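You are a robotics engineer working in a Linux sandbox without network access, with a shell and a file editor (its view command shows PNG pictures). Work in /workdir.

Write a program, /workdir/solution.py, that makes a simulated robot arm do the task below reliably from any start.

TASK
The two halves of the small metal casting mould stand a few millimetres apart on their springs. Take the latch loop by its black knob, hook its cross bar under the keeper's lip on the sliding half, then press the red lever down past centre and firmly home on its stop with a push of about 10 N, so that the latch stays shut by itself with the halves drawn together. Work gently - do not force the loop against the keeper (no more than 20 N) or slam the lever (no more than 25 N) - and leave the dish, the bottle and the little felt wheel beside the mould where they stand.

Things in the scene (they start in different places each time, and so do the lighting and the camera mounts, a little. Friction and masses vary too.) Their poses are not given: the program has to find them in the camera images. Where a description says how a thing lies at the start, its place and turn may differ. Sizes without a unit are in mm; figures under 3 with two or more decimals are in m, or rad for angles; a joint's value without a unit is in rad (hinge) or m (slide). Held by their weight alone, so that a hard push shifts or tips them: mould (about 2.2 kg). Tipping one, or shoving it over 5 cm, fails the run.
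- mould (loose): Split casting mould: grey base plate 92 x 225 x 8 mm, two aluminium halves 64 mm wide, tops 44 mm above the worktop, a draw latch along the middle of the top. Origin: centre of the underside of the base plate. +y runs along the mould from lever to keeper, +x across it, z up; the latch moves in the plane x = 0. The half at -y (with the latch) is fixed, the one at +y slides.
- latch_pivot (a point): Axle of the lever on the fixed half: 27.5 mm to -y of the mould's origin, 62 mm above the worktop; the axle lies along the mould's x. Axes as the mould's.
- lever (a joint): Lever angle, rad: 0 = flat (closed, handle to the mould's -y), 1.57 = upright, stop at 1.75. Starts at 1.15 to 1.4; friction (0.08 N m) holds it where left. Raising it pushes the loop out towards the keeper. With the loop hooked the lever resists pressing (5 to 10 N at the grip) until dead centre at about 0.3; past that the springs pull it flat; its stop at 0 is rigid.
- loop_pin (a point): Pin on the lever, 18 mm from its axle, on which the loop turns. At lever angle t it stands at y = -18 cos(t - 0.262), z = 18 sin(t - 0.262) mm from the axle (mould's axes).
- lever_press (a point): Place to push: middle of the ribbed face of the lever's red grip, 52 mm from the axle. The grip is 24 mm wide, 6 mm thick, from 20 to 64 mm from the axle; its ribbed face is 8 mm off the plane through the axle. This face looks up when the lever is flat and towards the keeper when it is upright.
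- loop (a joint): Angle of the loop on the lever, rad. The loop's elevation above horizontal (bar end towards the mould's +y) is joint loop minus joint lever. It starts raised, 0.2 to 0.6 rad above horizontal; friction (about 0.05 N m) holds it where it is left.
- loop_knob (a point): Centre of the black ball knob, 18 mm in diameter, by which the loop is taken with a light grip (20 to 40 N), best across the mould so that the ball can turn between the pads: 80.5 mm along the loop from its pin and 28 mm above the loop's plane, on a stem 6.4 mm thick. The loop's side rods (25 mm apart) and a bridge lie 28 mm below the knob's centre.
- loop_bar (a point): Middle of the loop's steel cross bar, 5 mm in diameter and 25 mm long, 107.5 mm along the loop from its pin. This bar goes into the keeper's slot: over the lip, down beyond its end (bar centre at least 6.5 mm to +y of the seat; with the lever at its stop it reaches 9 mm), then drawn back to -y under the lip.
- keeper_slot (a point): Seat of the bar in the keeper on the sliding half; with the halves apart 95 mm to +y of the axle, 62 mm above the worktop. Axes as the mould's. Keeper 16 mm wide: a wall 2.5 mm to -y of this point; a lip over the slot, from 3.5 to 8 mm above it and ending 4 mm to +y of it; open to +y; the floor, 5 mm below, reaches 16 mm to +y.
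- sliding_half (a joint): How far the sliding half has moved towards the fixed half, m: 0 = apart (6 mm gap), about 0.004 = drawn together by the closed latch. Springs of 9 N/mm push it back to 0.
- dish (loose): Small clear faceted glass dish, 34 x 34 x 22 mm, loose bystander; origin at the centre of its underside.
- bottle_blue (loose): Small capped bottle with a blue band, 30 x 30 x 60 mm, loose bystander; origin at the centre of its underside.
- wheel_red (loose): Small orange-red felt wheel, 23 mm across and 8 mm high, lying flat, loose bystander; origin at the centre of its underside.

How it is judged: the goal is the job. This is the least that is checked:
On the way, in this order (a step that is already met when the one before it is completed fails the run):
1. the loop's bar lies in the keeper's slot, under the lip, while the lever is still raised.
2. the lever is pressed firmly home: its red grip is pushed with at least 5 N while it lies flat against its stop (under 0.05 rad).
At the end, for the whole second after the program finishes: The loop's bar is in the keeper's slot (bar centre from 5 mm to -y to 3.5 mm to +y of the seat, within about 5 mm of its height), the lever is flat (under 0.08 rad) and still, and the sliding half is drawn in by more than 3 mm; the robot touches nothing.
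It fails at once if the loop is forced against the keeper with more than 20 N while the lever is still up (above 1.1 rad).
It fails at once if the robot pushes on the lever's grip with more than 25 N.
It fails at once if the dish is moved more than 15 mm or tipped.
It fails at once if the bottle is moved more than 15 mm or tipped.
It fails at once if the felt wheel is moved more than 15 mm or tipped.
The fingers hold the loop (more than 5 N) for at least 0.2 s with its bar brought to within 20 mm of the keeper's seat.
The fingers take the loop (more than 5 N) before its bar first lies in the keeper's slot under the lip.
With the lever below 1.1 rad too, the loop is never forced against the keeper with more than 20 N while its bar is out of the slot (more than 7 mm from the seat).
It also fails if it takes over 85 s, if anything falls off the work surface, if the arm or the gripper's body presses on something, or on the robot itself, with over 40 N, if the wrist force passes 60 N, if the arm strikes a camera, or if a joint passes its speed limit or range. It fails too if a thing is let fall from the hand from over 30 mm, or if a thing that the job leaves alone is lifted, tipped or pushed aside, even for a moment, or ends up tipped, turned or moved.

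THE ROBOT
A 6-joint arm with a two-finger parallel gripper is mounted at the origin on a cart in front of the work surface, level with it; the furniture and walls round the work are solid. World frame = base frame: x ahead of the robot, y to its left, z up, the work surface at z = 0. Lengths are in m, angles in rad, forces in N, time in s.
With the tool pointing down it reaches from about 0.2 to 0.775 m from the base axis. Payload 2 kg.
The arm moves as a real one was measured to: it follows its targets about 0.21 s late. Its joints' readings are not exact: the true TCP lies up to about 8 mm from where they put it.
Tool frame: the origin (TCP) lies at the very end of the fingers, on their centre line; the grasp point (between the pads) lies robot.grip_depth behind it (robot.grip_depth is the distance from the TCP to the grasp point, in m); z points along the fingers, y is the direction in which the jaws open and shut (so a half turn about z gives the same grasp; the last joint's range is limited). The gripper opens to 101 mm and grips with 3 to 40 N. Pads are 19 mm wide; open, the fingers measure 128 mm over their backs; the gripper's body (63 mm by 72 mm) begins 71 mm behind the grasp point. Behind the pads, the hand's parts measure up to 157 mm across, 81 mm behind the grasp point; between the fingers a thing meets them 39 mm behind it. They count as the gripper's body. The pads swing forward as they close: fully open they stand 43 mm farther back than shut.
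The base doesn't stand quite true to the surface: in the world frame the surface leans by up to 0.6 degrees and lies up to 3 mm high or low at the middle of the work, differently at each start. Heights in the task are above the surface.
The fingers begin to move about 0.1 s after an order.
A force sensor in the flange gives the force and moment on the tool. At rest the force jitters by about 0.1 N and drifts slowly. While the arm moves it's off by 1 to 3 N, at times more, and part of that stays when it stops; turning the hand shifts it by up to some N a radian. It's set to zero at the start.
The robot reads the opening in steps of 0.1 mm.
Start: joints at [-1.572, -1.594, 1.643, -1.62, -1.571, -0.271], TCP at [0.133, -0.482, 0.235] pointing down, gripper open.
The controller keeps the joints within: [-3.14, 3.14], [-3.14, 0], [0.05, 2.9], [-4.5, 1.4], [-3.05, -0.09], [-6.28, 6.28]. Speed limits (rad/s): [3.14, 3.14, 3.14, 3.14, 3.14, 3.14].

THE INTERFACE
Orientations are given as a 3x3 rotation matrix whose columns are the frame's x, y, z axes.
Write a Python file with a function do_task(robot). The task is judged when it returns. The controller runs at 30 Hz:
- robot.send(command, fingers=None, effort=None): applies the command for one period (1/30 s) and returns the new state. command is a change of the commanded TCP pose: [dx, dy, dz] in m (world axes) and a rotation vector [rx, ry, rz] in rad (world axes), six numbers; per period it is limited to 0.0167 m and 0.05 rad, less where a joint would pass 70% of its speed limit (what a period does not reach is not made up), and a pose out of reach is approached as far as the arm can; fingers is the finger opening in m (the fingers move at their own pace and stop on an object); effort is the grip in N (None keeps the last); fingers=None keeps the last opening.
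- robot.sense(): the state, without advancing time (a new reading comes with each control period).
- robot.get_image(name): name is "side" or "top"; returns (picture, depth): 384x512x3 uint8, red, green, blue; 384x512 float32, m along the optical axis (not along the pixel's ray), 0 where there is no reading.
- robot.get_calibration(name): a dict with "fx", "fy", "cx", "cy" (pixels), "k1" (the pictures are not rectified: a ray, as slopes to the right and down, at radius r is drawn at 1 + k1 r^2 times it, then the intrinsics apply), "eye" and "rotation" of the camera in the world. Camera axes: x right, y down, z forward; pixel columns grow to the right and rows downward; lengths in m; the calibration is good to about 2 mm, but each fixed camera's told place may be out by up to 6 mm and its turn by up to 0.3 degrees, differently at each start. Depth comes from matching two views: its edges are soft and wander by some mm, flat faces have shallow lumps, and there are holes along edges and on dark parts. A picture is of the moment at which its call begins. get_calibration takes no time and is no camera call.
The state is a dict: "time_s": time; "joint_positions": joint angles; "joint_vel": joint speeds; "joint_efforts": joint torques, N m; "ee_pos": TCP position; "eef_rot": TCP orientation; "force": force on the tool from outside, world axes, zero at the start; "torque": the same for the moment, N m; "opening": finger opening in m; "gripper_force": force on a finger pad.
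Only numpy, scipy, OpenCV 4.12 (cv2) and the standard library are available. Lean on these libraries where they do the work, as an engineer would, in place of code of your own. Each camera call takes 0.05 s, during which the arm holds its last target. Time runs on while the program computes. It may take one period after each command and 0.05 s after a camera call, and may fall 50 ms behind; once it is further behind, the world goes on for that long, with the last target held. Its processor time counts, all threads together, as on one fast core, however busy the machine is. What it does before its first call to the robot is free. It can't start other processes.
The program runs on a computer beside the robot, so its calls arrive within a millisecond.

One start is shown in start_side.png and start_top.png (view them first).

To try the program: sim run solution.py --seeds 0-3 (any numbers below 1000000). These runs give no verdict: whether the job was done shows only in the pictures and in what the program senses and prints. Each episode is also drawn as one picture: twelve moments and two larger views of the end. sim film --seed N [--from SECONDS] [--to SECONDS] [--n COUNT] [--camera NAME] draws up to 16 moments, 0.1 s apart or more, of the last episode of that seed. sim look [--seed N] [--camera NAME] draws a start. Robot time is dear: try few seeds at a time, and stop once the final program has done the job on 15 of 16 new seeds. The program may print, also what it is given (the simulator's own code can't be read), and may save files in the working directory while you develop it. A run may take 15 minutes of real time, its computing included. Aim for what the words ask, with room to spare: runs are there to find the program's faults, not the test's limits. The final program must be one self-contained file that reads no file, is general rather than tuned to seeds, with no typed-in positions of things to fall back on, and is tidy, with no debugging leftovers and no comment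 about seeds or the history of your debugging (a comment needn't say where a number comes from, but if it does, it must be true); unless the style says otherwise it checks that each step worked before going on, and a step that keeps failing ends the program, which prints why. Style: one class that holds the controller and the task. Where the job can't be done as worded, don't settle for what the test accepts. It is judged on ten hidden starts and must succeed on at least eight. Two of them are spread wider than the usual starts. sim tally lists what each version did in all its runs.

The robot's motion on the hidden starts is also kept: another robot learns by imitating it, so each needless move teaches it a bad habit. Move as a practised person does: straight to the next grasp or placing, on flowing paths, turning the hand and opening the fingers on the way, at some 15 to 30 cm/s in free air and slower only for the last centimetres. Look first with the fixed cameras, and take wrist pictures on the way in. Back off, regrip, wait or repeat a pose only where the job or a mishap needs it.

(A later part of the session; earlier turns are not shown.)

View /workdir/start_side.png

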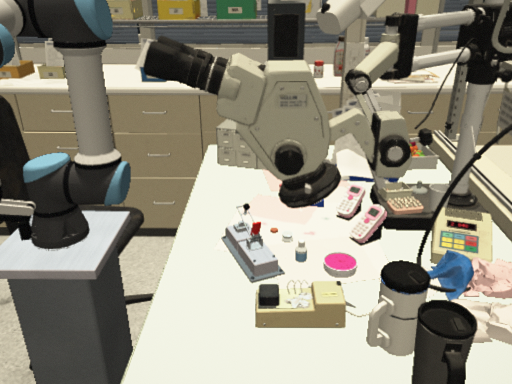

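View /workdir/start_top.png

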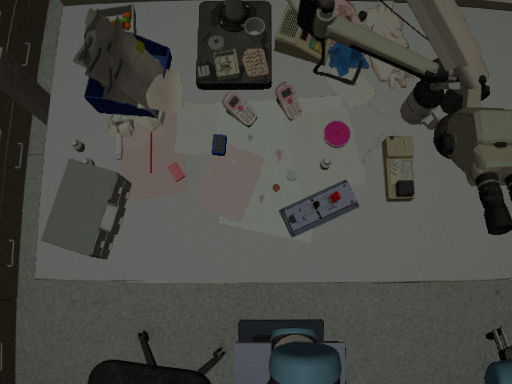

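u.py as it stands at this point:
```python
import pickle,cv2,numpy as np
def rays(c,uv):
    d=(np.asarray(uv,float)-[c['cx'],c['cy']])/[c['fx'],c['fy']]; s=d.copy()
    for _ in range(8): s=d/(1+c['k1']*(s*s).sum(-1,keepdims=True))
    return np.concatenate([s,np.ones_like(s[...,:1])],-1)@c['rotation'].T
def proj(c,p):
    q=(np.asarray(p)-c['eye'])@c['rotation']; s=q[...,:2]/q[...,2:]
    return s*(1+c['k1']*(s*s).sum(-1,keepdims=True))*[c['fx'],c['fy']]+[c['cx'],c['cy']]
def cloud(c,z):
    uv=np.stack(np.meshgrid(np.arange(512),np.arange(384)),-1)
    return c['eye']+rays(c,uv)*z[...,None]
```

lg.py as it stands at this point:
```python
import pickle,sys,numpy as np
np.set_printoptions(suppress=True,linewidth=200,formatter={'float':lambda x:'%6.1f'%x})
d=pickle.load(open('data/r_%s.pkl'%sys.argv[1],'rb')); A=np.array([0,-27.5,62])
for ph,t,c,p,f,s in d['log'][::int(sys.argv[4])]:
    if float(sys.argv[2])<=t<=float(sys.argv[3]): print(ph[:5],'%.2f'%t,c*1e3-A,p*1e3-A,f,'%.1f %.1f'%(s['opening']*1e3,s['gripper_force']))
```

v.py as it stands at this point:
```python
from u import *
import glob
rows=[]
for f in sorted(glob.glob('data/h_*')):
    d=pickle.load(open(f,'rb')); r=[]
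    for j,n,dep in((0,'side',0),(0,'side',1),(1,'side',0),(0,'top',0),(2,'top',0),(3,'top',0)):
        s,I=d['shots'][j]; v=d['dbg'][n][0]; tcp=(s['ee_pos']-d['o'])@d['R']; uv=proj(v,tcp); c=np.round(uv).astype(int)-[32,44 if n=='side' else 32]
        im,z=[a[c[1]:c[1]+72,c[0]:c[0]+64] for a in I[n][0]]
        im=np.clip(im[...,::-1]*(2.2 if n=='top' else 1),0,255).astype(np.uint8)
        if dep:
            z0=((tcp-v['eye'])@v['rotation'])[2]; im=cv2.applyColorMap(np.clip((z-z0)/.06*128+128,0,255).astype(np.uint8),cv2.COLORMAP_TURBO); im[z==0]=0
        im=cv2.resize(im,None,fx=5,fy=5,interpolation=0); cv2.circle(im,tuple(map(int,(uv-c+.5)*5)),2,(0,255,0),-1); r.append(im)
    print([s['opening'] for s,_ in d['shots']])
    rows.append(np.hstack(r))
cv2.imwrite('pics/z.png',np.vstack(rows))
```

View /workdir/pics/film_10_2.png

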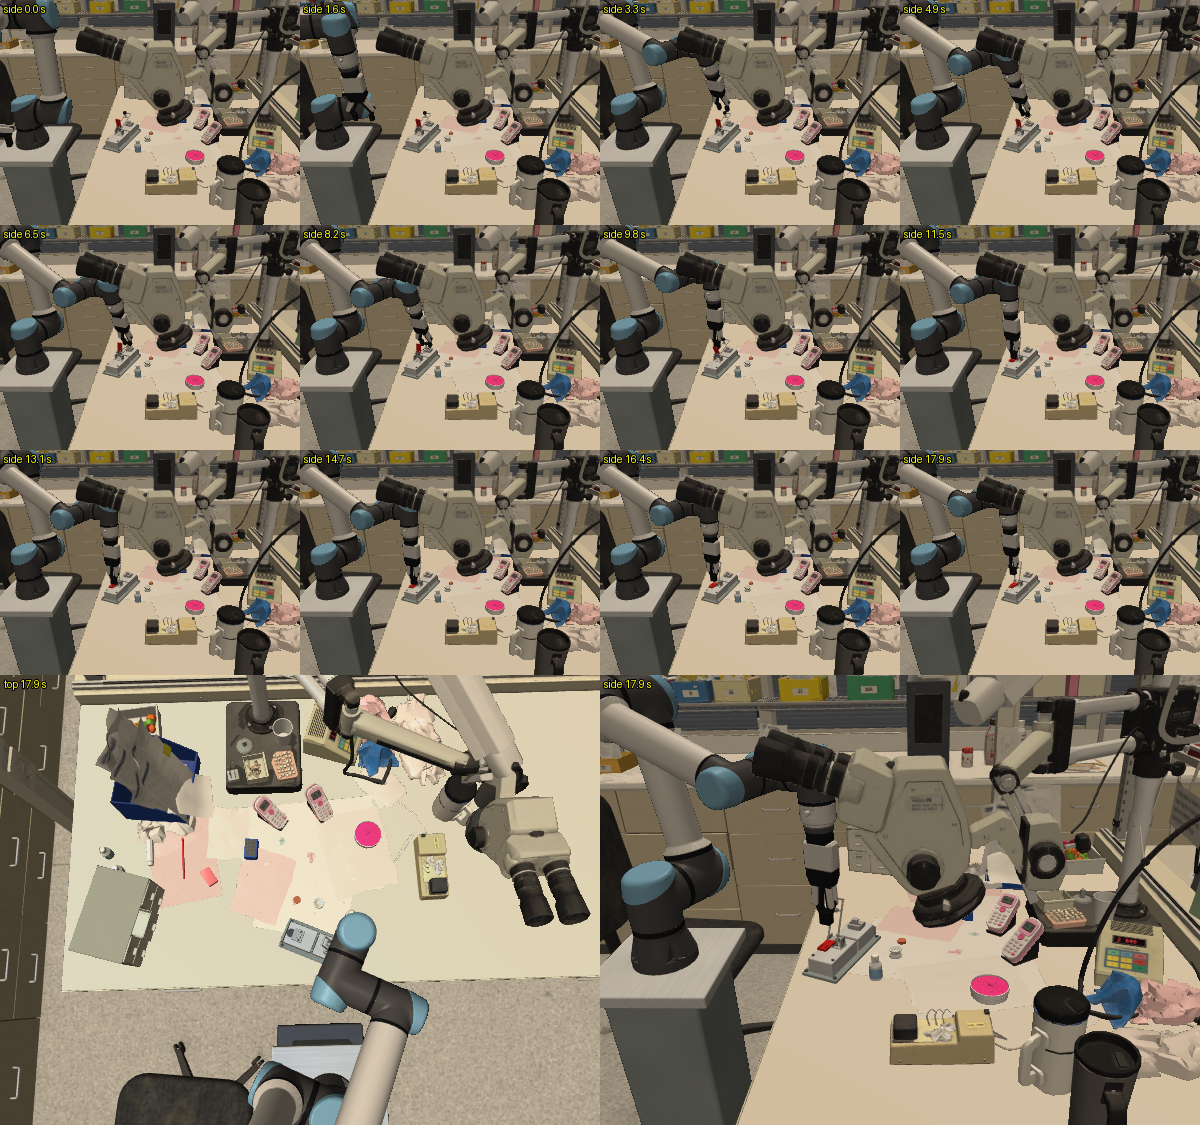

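```bash
cd /workdir; cat > tw.txt <<'E'

def tweak(t,r):
    c=t.command; n=[0]
    def g(*a,**k):
        c(*a,**k); n[0]+=1
        if r.phase in('take_knob','hook','press','lower_bar','draw_bar','fold_lever') and n[0]%9==0 and len(r.imgs)<28: r.get_image('side')
    t.command=g
E
cat > fl.py <<'E'
from u import *
import sys
d=pickle.load(open('data/r_%s.pkl'%sys.argv[1],'rb')); v=d['views']['side']; c=np.round(proj(v,np.array([0,.02,.09]))).astype(int)-[27,27]
T=[]
for n,s,(im,z) in d['imgs']+[('side',dict(time_s=99),d['end'])]:
    if n!='side': continue
    t=cv2.resize(im[c[1]:c[1]+54,c[0]:c[0]+54,::-1],None,fx=6,fy=6,interpolation=cv2.INTER_CUBIC); cv2.putText(t,'%.2f'%s['time_s'],(5,20),0,.6,(255,0,0),2); T.append(t)
while len(T)%6: T.append(T[0]*0)
cv2.imwrite('pics/z.png',np.vstack([np.hstack(T[i:i+6]) for i in range(0,len(T),6)]))
E
cat solution.py wrap.txt tw.txt > dev.py; sed -i 's/range(150)/range(1)/' dev.py; sim run dev.py --seeds 2; python3 fl.py 0.29117
```

View /workdir/pics/z.png

```text
seed 2: ran (14.22 s, 0.07 s of it while the program computed)
  peaks (forces smoothed over 0.04 s; joint_speed as a share of its limit): {'wrist_N': 5.58, 'joint_speed': 0.31}
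  printed:
    shift [ 0.7 -0.4  2.6] 0.72 [41, 26]
    key 0.29117 origin [0.441 0.026 0.001] yaw -0.41
      approach    0.2-2.9 Fmin [-1.5 -1.7 -1.8] Fmax [ 0.9 -0.   1.5] end [-0.9 49.1 87.4]
      take_knob   3.1-4.8 Fmin [-3.8 -0.5 -0.1] Fmax [0.7 1.4 1.6] end [-0.6 65.7 53.6]
      hook        4.8-8.7 Fmin [-1.5 -2.8 -0.7] Fmax [0.7 5.6 2.6] end [-0.6 74.8 18.2]
      press       8.7-12.9 Fmin [-1.1 -5.6 -4.1] Fmax [0.9 5.2 4.1] end [  0.2 -43.5  51.9]
seed 2 drawn, picture: /workdir/pics/film_11_2.png
1 run
```

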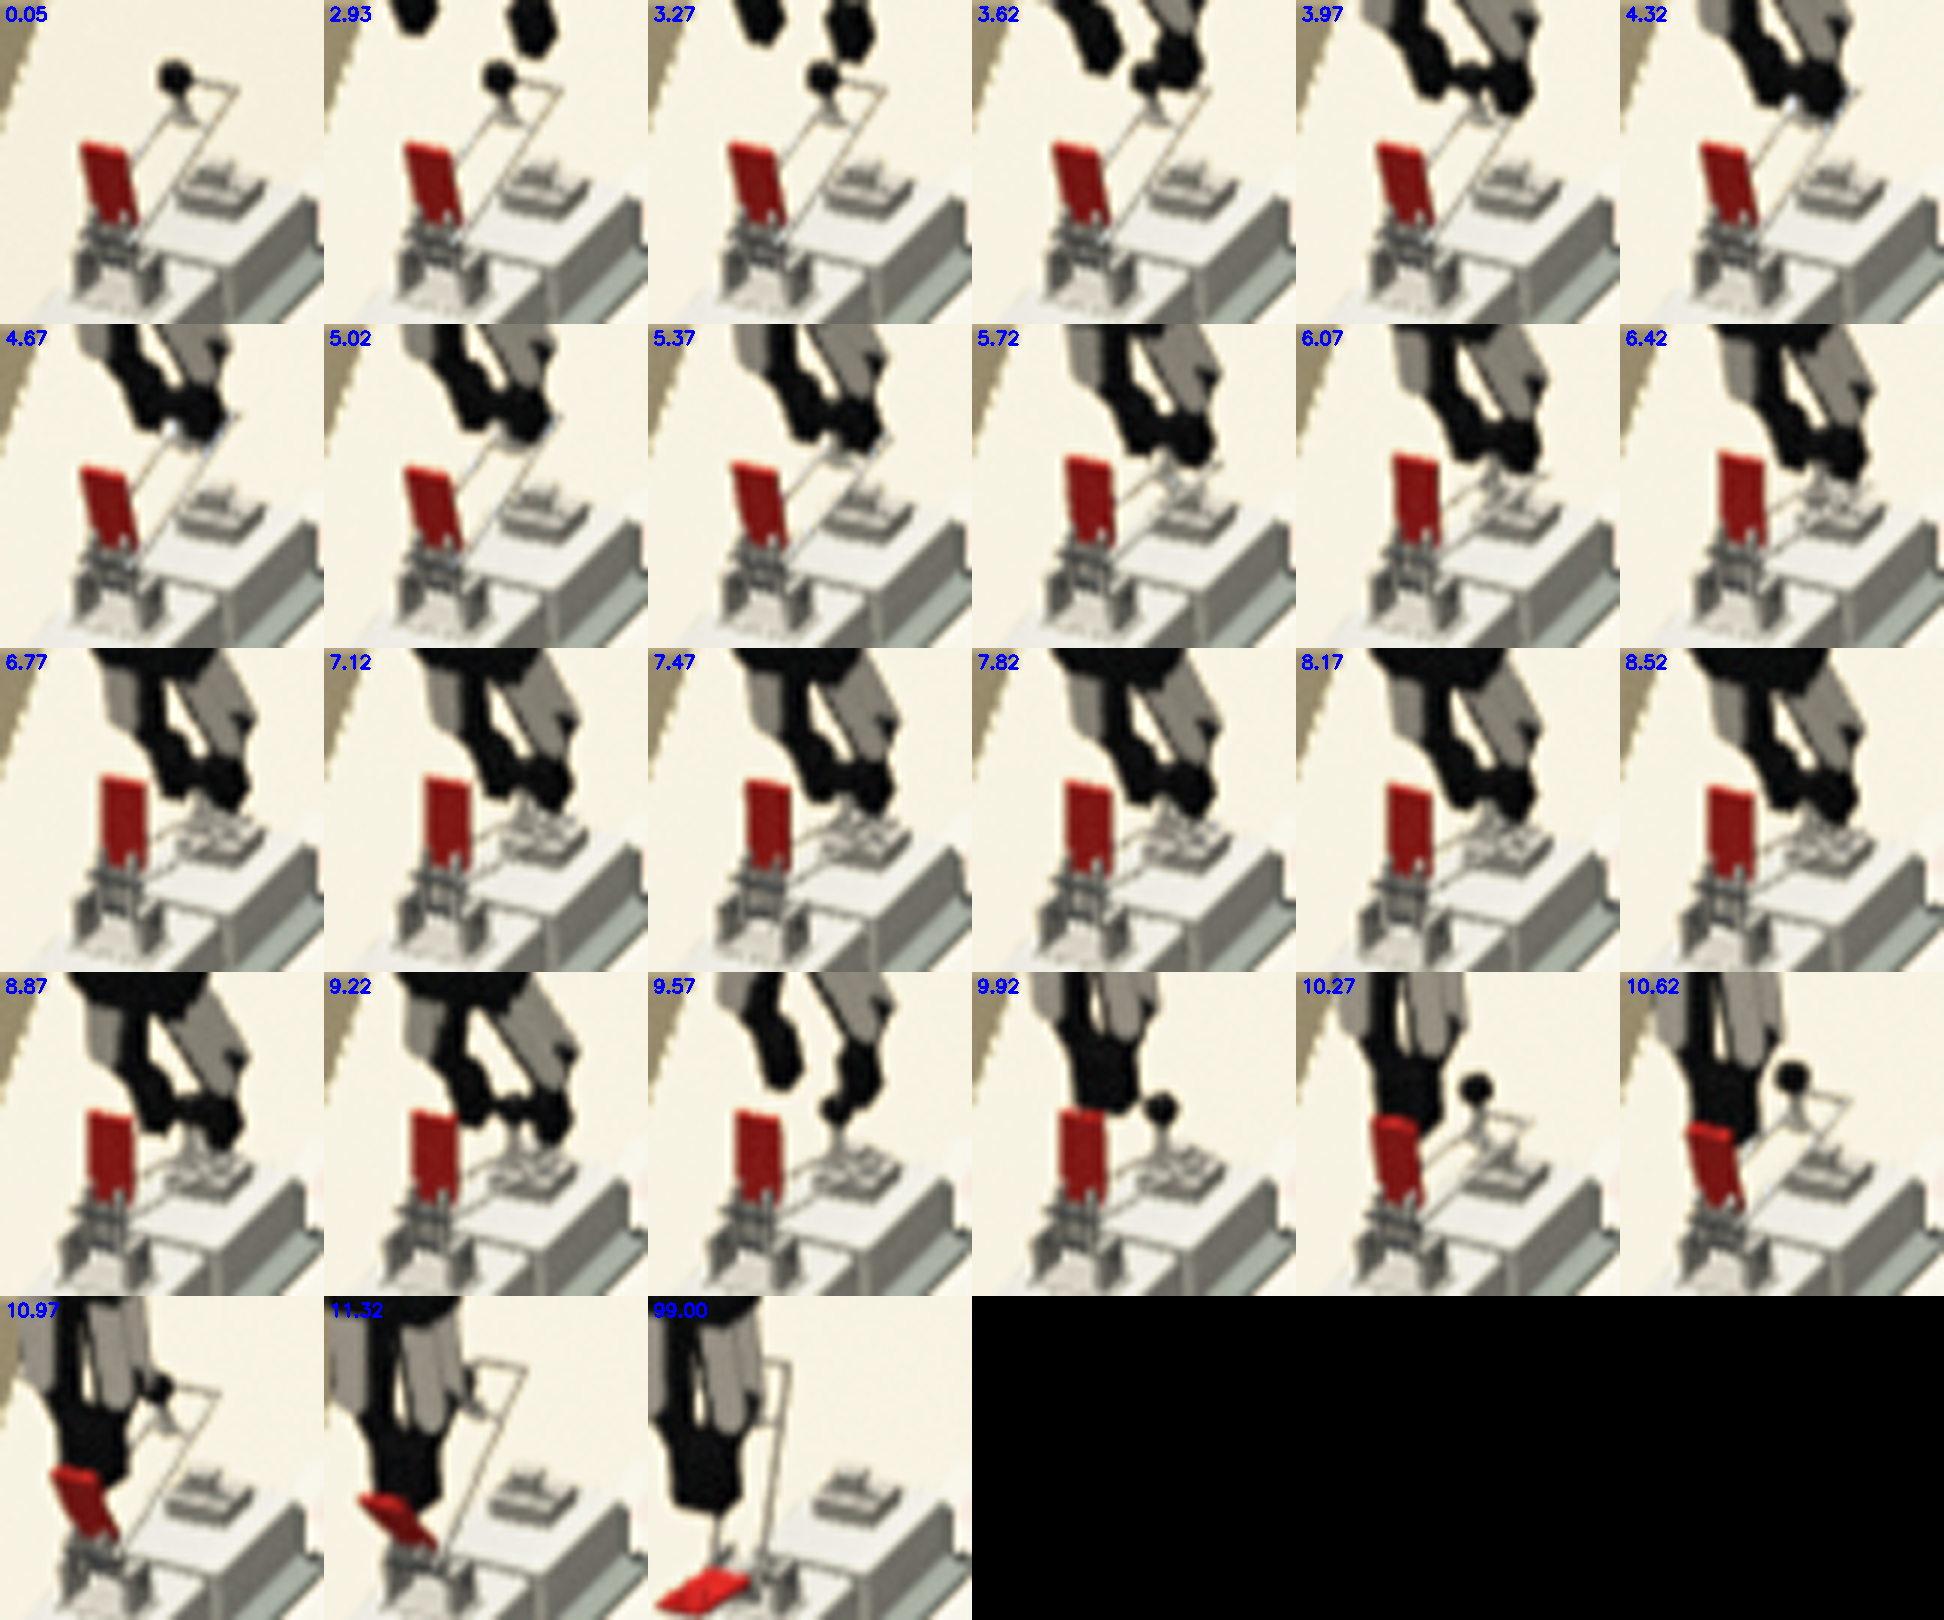

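```bash
cd /workdir; cat > tw2.txt <<'E'

def tweak(self,r):
    def hook():
        bar = self.bar_for_knob(self.knob); print('bar0',((bar-SEAT)/MM).round(1),np.round(self.linkage(bar,LOOP),2))
        out = SEAT + 8 * MM * Y
        over = self.curve(bar, out + 22 * MM * Z, out + 11 * MM * Z)
        down = self.curve(over[-1], out - 0 * MM * Z)
        give = self.target() - self.knob; g0=give.copy()
        def pr(tag): print(tag,((self.bar_for_knob(self.tcp()-g0)-SEAT)/MM).round(1)[1:],self.force().round(1))
        for path, speed in ((over, 0.05), (down, 0.012)):
            for i,(point, _) in enumerate(self.pace([self.knob_for_bar(b) for b in path], speed, 0.25)):
                f = self.force()
                give += 0.03 * MM * (f - np.clip(f, [-1, -9, -5], [1, 9, 5]))
                self.command(point + give)
                if i%10==9: pr('out')
        for i in range(70):
            self.command(self.target()+Z*0.012*MM*np.clip(self.force()[2]-max(NN,5),-6,6))
        pr('floor')
        if NN==0:
            self.command(self.target()+MM*Z)
        for i in range(60):
            f=self.force()
            self.command(self.target()-.2*MM*Y*(f[1]<14)+(Z*0.012*MM*(f[2]-NN) if NN else 0)-.018*MM*Z*(f[1]<14))
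            if i%6==5: pr('back')
        r.get_image('side')
    self.hook=hook; self.press=lambda:None
E
(cat solution.py wrap.txt tw2.txt; echo NN=0) > dev.py; sim run dev.py --seeds 3-6 | grep -v drawn;  (cat solution.py wrap.txt tw2.txt; echo NN=13) > dev.py; sim run dev.py --seeds 2
```

```text
seed 3: ran (12.43 s)
  peaks (forces smoothed over 0.04 s; joint_speed as a share of its limit): {'wrist_N': 5.76, 'joint_speed': 0.25}
  printed:
    shift [-3.4 -6.1 -3.2] 0.73 [38, 28]
    bar0 [ 0.  -9.  60.9] [1.18 0.45]
    out [-7.3 57.6] [-0.8  2.4  3.6]
    out [-0.9 41. ] [-0.5 -3.2 -0.2]
    out [ 5.1 22.9] [-0.3 -3.5 -0.2]
    out [ 7.6 10.4] [-0.6 -2.7  0.6]
    out [7.8 5.9] [-0.2 -2.6  0.8]
    out [7.8 1.3] [ 0.2 -2.3  1.6]
    floor [ 7.1 -3.4] [0.4 0.5 1.4]
    back [ 7.  -2.9] [0.1 1.9 0.5]
    back [ 6.6 -2.5] [-0.   5.2  2. ]
    back [ 5.6 -2.5] [0.2 5.2 2.3]
    back [ 4.5 -2.5] [0.4 5.  2.2]
    back [ 3.4 -2.6] [0.4 5.6 2. ]
    back [ 2.4 -2.5] [0.3 4.8 2.1]
    back [ 1.4 -2.5] [-0.   5.5  1.9]
    back [ 0.4 -2.4] [0.  5.6 2. ]
    back [-0.5 -2.4] [0.2 5.5 2.2]
    back [-1.4 -2.2] [0.3 5.3 2.2]
    key 0.29490 origin [0.416 0.107 0.001] yaw 0.08
      approach    0.1-3.0 Fmin [-1.3 -1.8 -2. ] Fmax [1.4 1.  1.6] end [-2.2 38.2 96.1]
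      take_knob   3.1-11.0 Fmin [-1.1 -4.2 -0.6] Fmax [0.9 5.6 3.6] end [ 0.2 75.5 17.1]
seed 4: ran (12.1 s)
  peaks (forces smoothed over 0.04 s; joint_speed as a share of its limit): {'wrist_N': 7.15, 'joint_speed': 0.32}
  printed:
    shift [ -7.8  -0.5 -10.4] 0.81 [41, 28]
    bar0 [ 0.  -1.4 47.9] [1.31 0.3 ]
    out [-0.1 44.7] [ 0.3 -1.   1.5]
    out [ 4.6 28.4] [-0.3 -2.4  0.2]
    out [ 7.8 10.4] [-0.1 -2.5  1.1]
    out [7.8 5.9] [ 0.  -2.4  1. ]
    out [7.8 1.4] [-0.3 -2.7  1.4]
    floor [ 7.2 -3.1] [0.1 0.8 1.8]
    back [ 7.1 -2.7] [0.5 2.1 0.9]
    back [ 6.9 -2. ] [0.3 6.9 3. ]
    back [ 5.8 -2. ] [0.2 5.8 2.6]
    back [ 4.7 -2. ] [0.3 5.7 2.7]
    back [ 3.7 -2. ] [0.2 6.  2.7]
    back [ 2.6 -2.1] [-0.   5.5  2.4]
    back [ 1.6 -2. ] [0.1 6.3 2.4]
    back [ 0.6 -2. ] [-0.1  6.   2.5]
    back [-0.3 -1.9] [-0.1  5.6  2.4]
    back [-1.2 -1.7] [0.1 6.2 2.6]
    key 0.31744 origin [0.451 0.052 0.009] yaw -0.42
      approach    0.1-3.0 Fmin [-1.9 -1.2 -1.8] Fmax [0.7 2.2 1.3] end [-0.8 47.3 88. ]
      take_knob   3.1-10.7 Fmin [-4.3 -3.2 -0.3] Fmax [1.2 6.9 3.1] end [-1.  75.7 17.6]
seed 5: ran (12.4 s)
  peaks (forces smoothed over 0.04 s; joint_speed as a share of its limit): {'wrist_N': 5.19, 'joint_speed': 0.26}
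  printed:
    shift [-3.6 -2.7 -5.8] 0.63 [31, 26]
    bar0 [ 0.  -7.3 56. ] [1.16 0.4 ]
    out [-5.8 52.8] [-0.1  0.1  1.6]
    out [ 0.4 36.8] [ 0.4 -3.2  0.4]
    out [ 6.  19.2] [ 0.4 -4.6 -0.1]
    out [ 7.5 10.3] [-0.2 -3.6  0.8]
    out [7.8 5.9] [-0.4 -2.3  1.5]
    out [7.8 1.4] [-0.1 -2.   1.5]
    floor [ 7.2 -3. ] [-0.3  0.3  2.2]
    back [ 7.1 -2.5] [0.5 1.8 1.1]
    back [ 6.8 -2.1] [0.5 4.6 2.2]
    back [ 5.7 -2. ] [0.6 4.5 3. ]
    back [ 4.7 -2. ] [0.4 4.8 2.8]
    back [ 3.6 -2.1] [0.2 4.9 2.6]
    back [ 2.5 -2.1] [0.4 4.8 2.1]
    back [ 1.6 -2. ] [0.3 4.9 2.3]
    back [ 0.6 -2. ] [0.1 5.  2.4]
    back [-0.3 -1.9] [0.3 4.8 2.7]
    back [-1.2 -1.7] [0.3 4.9 2.5]
    key 0.28293 origin [0.541 0.04  0.003] yaw -0.22
      approach    0.1-3.1 Fmin [-1.3 -3.  -1.1] Fmax [2.6 0.4 1.6] end [-2.1 40.7 93. ]
      take_knob   3.2-11.0 Fmin [-3.6 -4.6 -0.6] Fmax [0.7 5.6 3. ] end [-0.8 75.5 17.5]
seed 6: ran (12.22 s, 0.05 s of it while the program computed)
  peaks (forces smoothed over 0.04 s; joint_speed as a share of its limit): {'wrist_N': 6.27, 'joint_speed': 0.25}
  printed:
    shift [-3.1 -3.2 -8.5] 0.68 [46, 26]
    bar0 [  0.  -10.2  59.8] [1.1  0.45]
    out [-8.4 56.7] [-0.4  1.2  2.9]
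    out [-1.7 40.5] [-0.4 -3.1 -0.3]
    out [ 4.7 22.7] [ 0.  -4.6 -0.8]
    out [ 7.4 10.3] [-0.4 -4.   0.2]
    out [7.7 5.9] [-0.7 -2.   1.6]
    out [7.8 1.4] [-0.5 -2.   1.6]
    floor [ 7.1 -3. ] [-0.4  0.6  2.2]
    back [ 7.1 -2.6] [0.2 2.5 1.3]
    back [ 6.9 -2.1] [0.1 6.8 2.7]
    back [ 5.8 -2.1] [0.4 5.7 2.3]
    back [ 4.7 -2.1] [0.4 6.  2.8]
    back [ 3.7 -2.1] [-0.1  6.1  2.4]
    back [ 2.6 -2.1] [0.3 6.5 2.6]
    back [ 1.7 -2.1] [0.3 6.4 3.1]
    back [ 0.7 -2. ] [-0.4  6.   2.9]
    back [-0.2 -1.9] [0.1 6.2 2.9]
    back [-1.2 -1.8] [-0.1  6.3  3. ]
    key 0.30066 origin [ 0.534 -0.061  0.007] yaw -0.12
      approach    0.2-2.9 Fmin [-1.4 -1.4 -0.5] Fmax [2.6 0.9 2. ] end [-2.7 39.5 95.7]
      take_knob   3.0-10.8 Fmin [-0.8 -5.2 -1.2] Fmax [0.8 6.8 3.2] end [ 0.  74.5 17.1]
4 run
seed 2: ran (12.03 s)
  peaks (forces smoothed over 0.04 s; joint_speed as a share of its limit): {'wrist_N': 16.93, 'joint_speed': 0.31}
  printed:
    shift [ 0.6 -0.2  2.5] 0.75 [41, 26]
    bar0 [ 0.  -0.3 46.4] [1.35 0.29]
    out [ 0.9 43.1] [-0.2  0.2  0.8]
    out [ 5.2 26.7] [ 0.1 -2.8 -0.3]
    out [ 7.8 10.3] [-0.7 -2.2  1. ]
    out [7.8 5.8] [-0.7 -2.1  0.9]
    out [7.8 1.3] [ 0.3 -2.   0.5]
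    floor [ 6.9 -4.3] [-5.2 -2.7 14.7]
    back [ 6.8 -4.3] [-3.5  0.2 12.2]
    back [ 6.4 -4.2] [-1.5  6.4  9. ]
    back [ 5.4 -4.3] [-0.3  7.  11.3]
    back [ 4.5 -4.2] [-0.3  8.3 13.8]
    back [ 3.4 -4.3] [ 0.1  7.6 13.7]
    back [ 2.4 -4.2] [ 0.4  8.  14.2]
    back [ 1.4 -4.1] [ 0.2  8.1 14.6]
    back [ 0.5 -3.9] [ 0.5  7.8 14.2]
    back [-0.4 -3.7] [ 0.8  8.1 14.7]
    back [-1.2 -3.4] [ 0.4  8.  14. ]
    key 0.29117 origin [0.441 0.026 0.001] yaw -0.41
      approach    0.1-2.9 Fmin [-1.5 -1.8 -1.6] Fmax [0.9 0.1 1.5] end [-0.9 49.1 87.4]
      take_knob   3.0-10.6 Fmin [-5.6 -3.  -0.7] Fmax [ 0.9  8.3 15.1] end [ 0.3 76.1 16.2]
seed 2 drawn, picture: /workdir/pics/film_16_2.png
1 run
```

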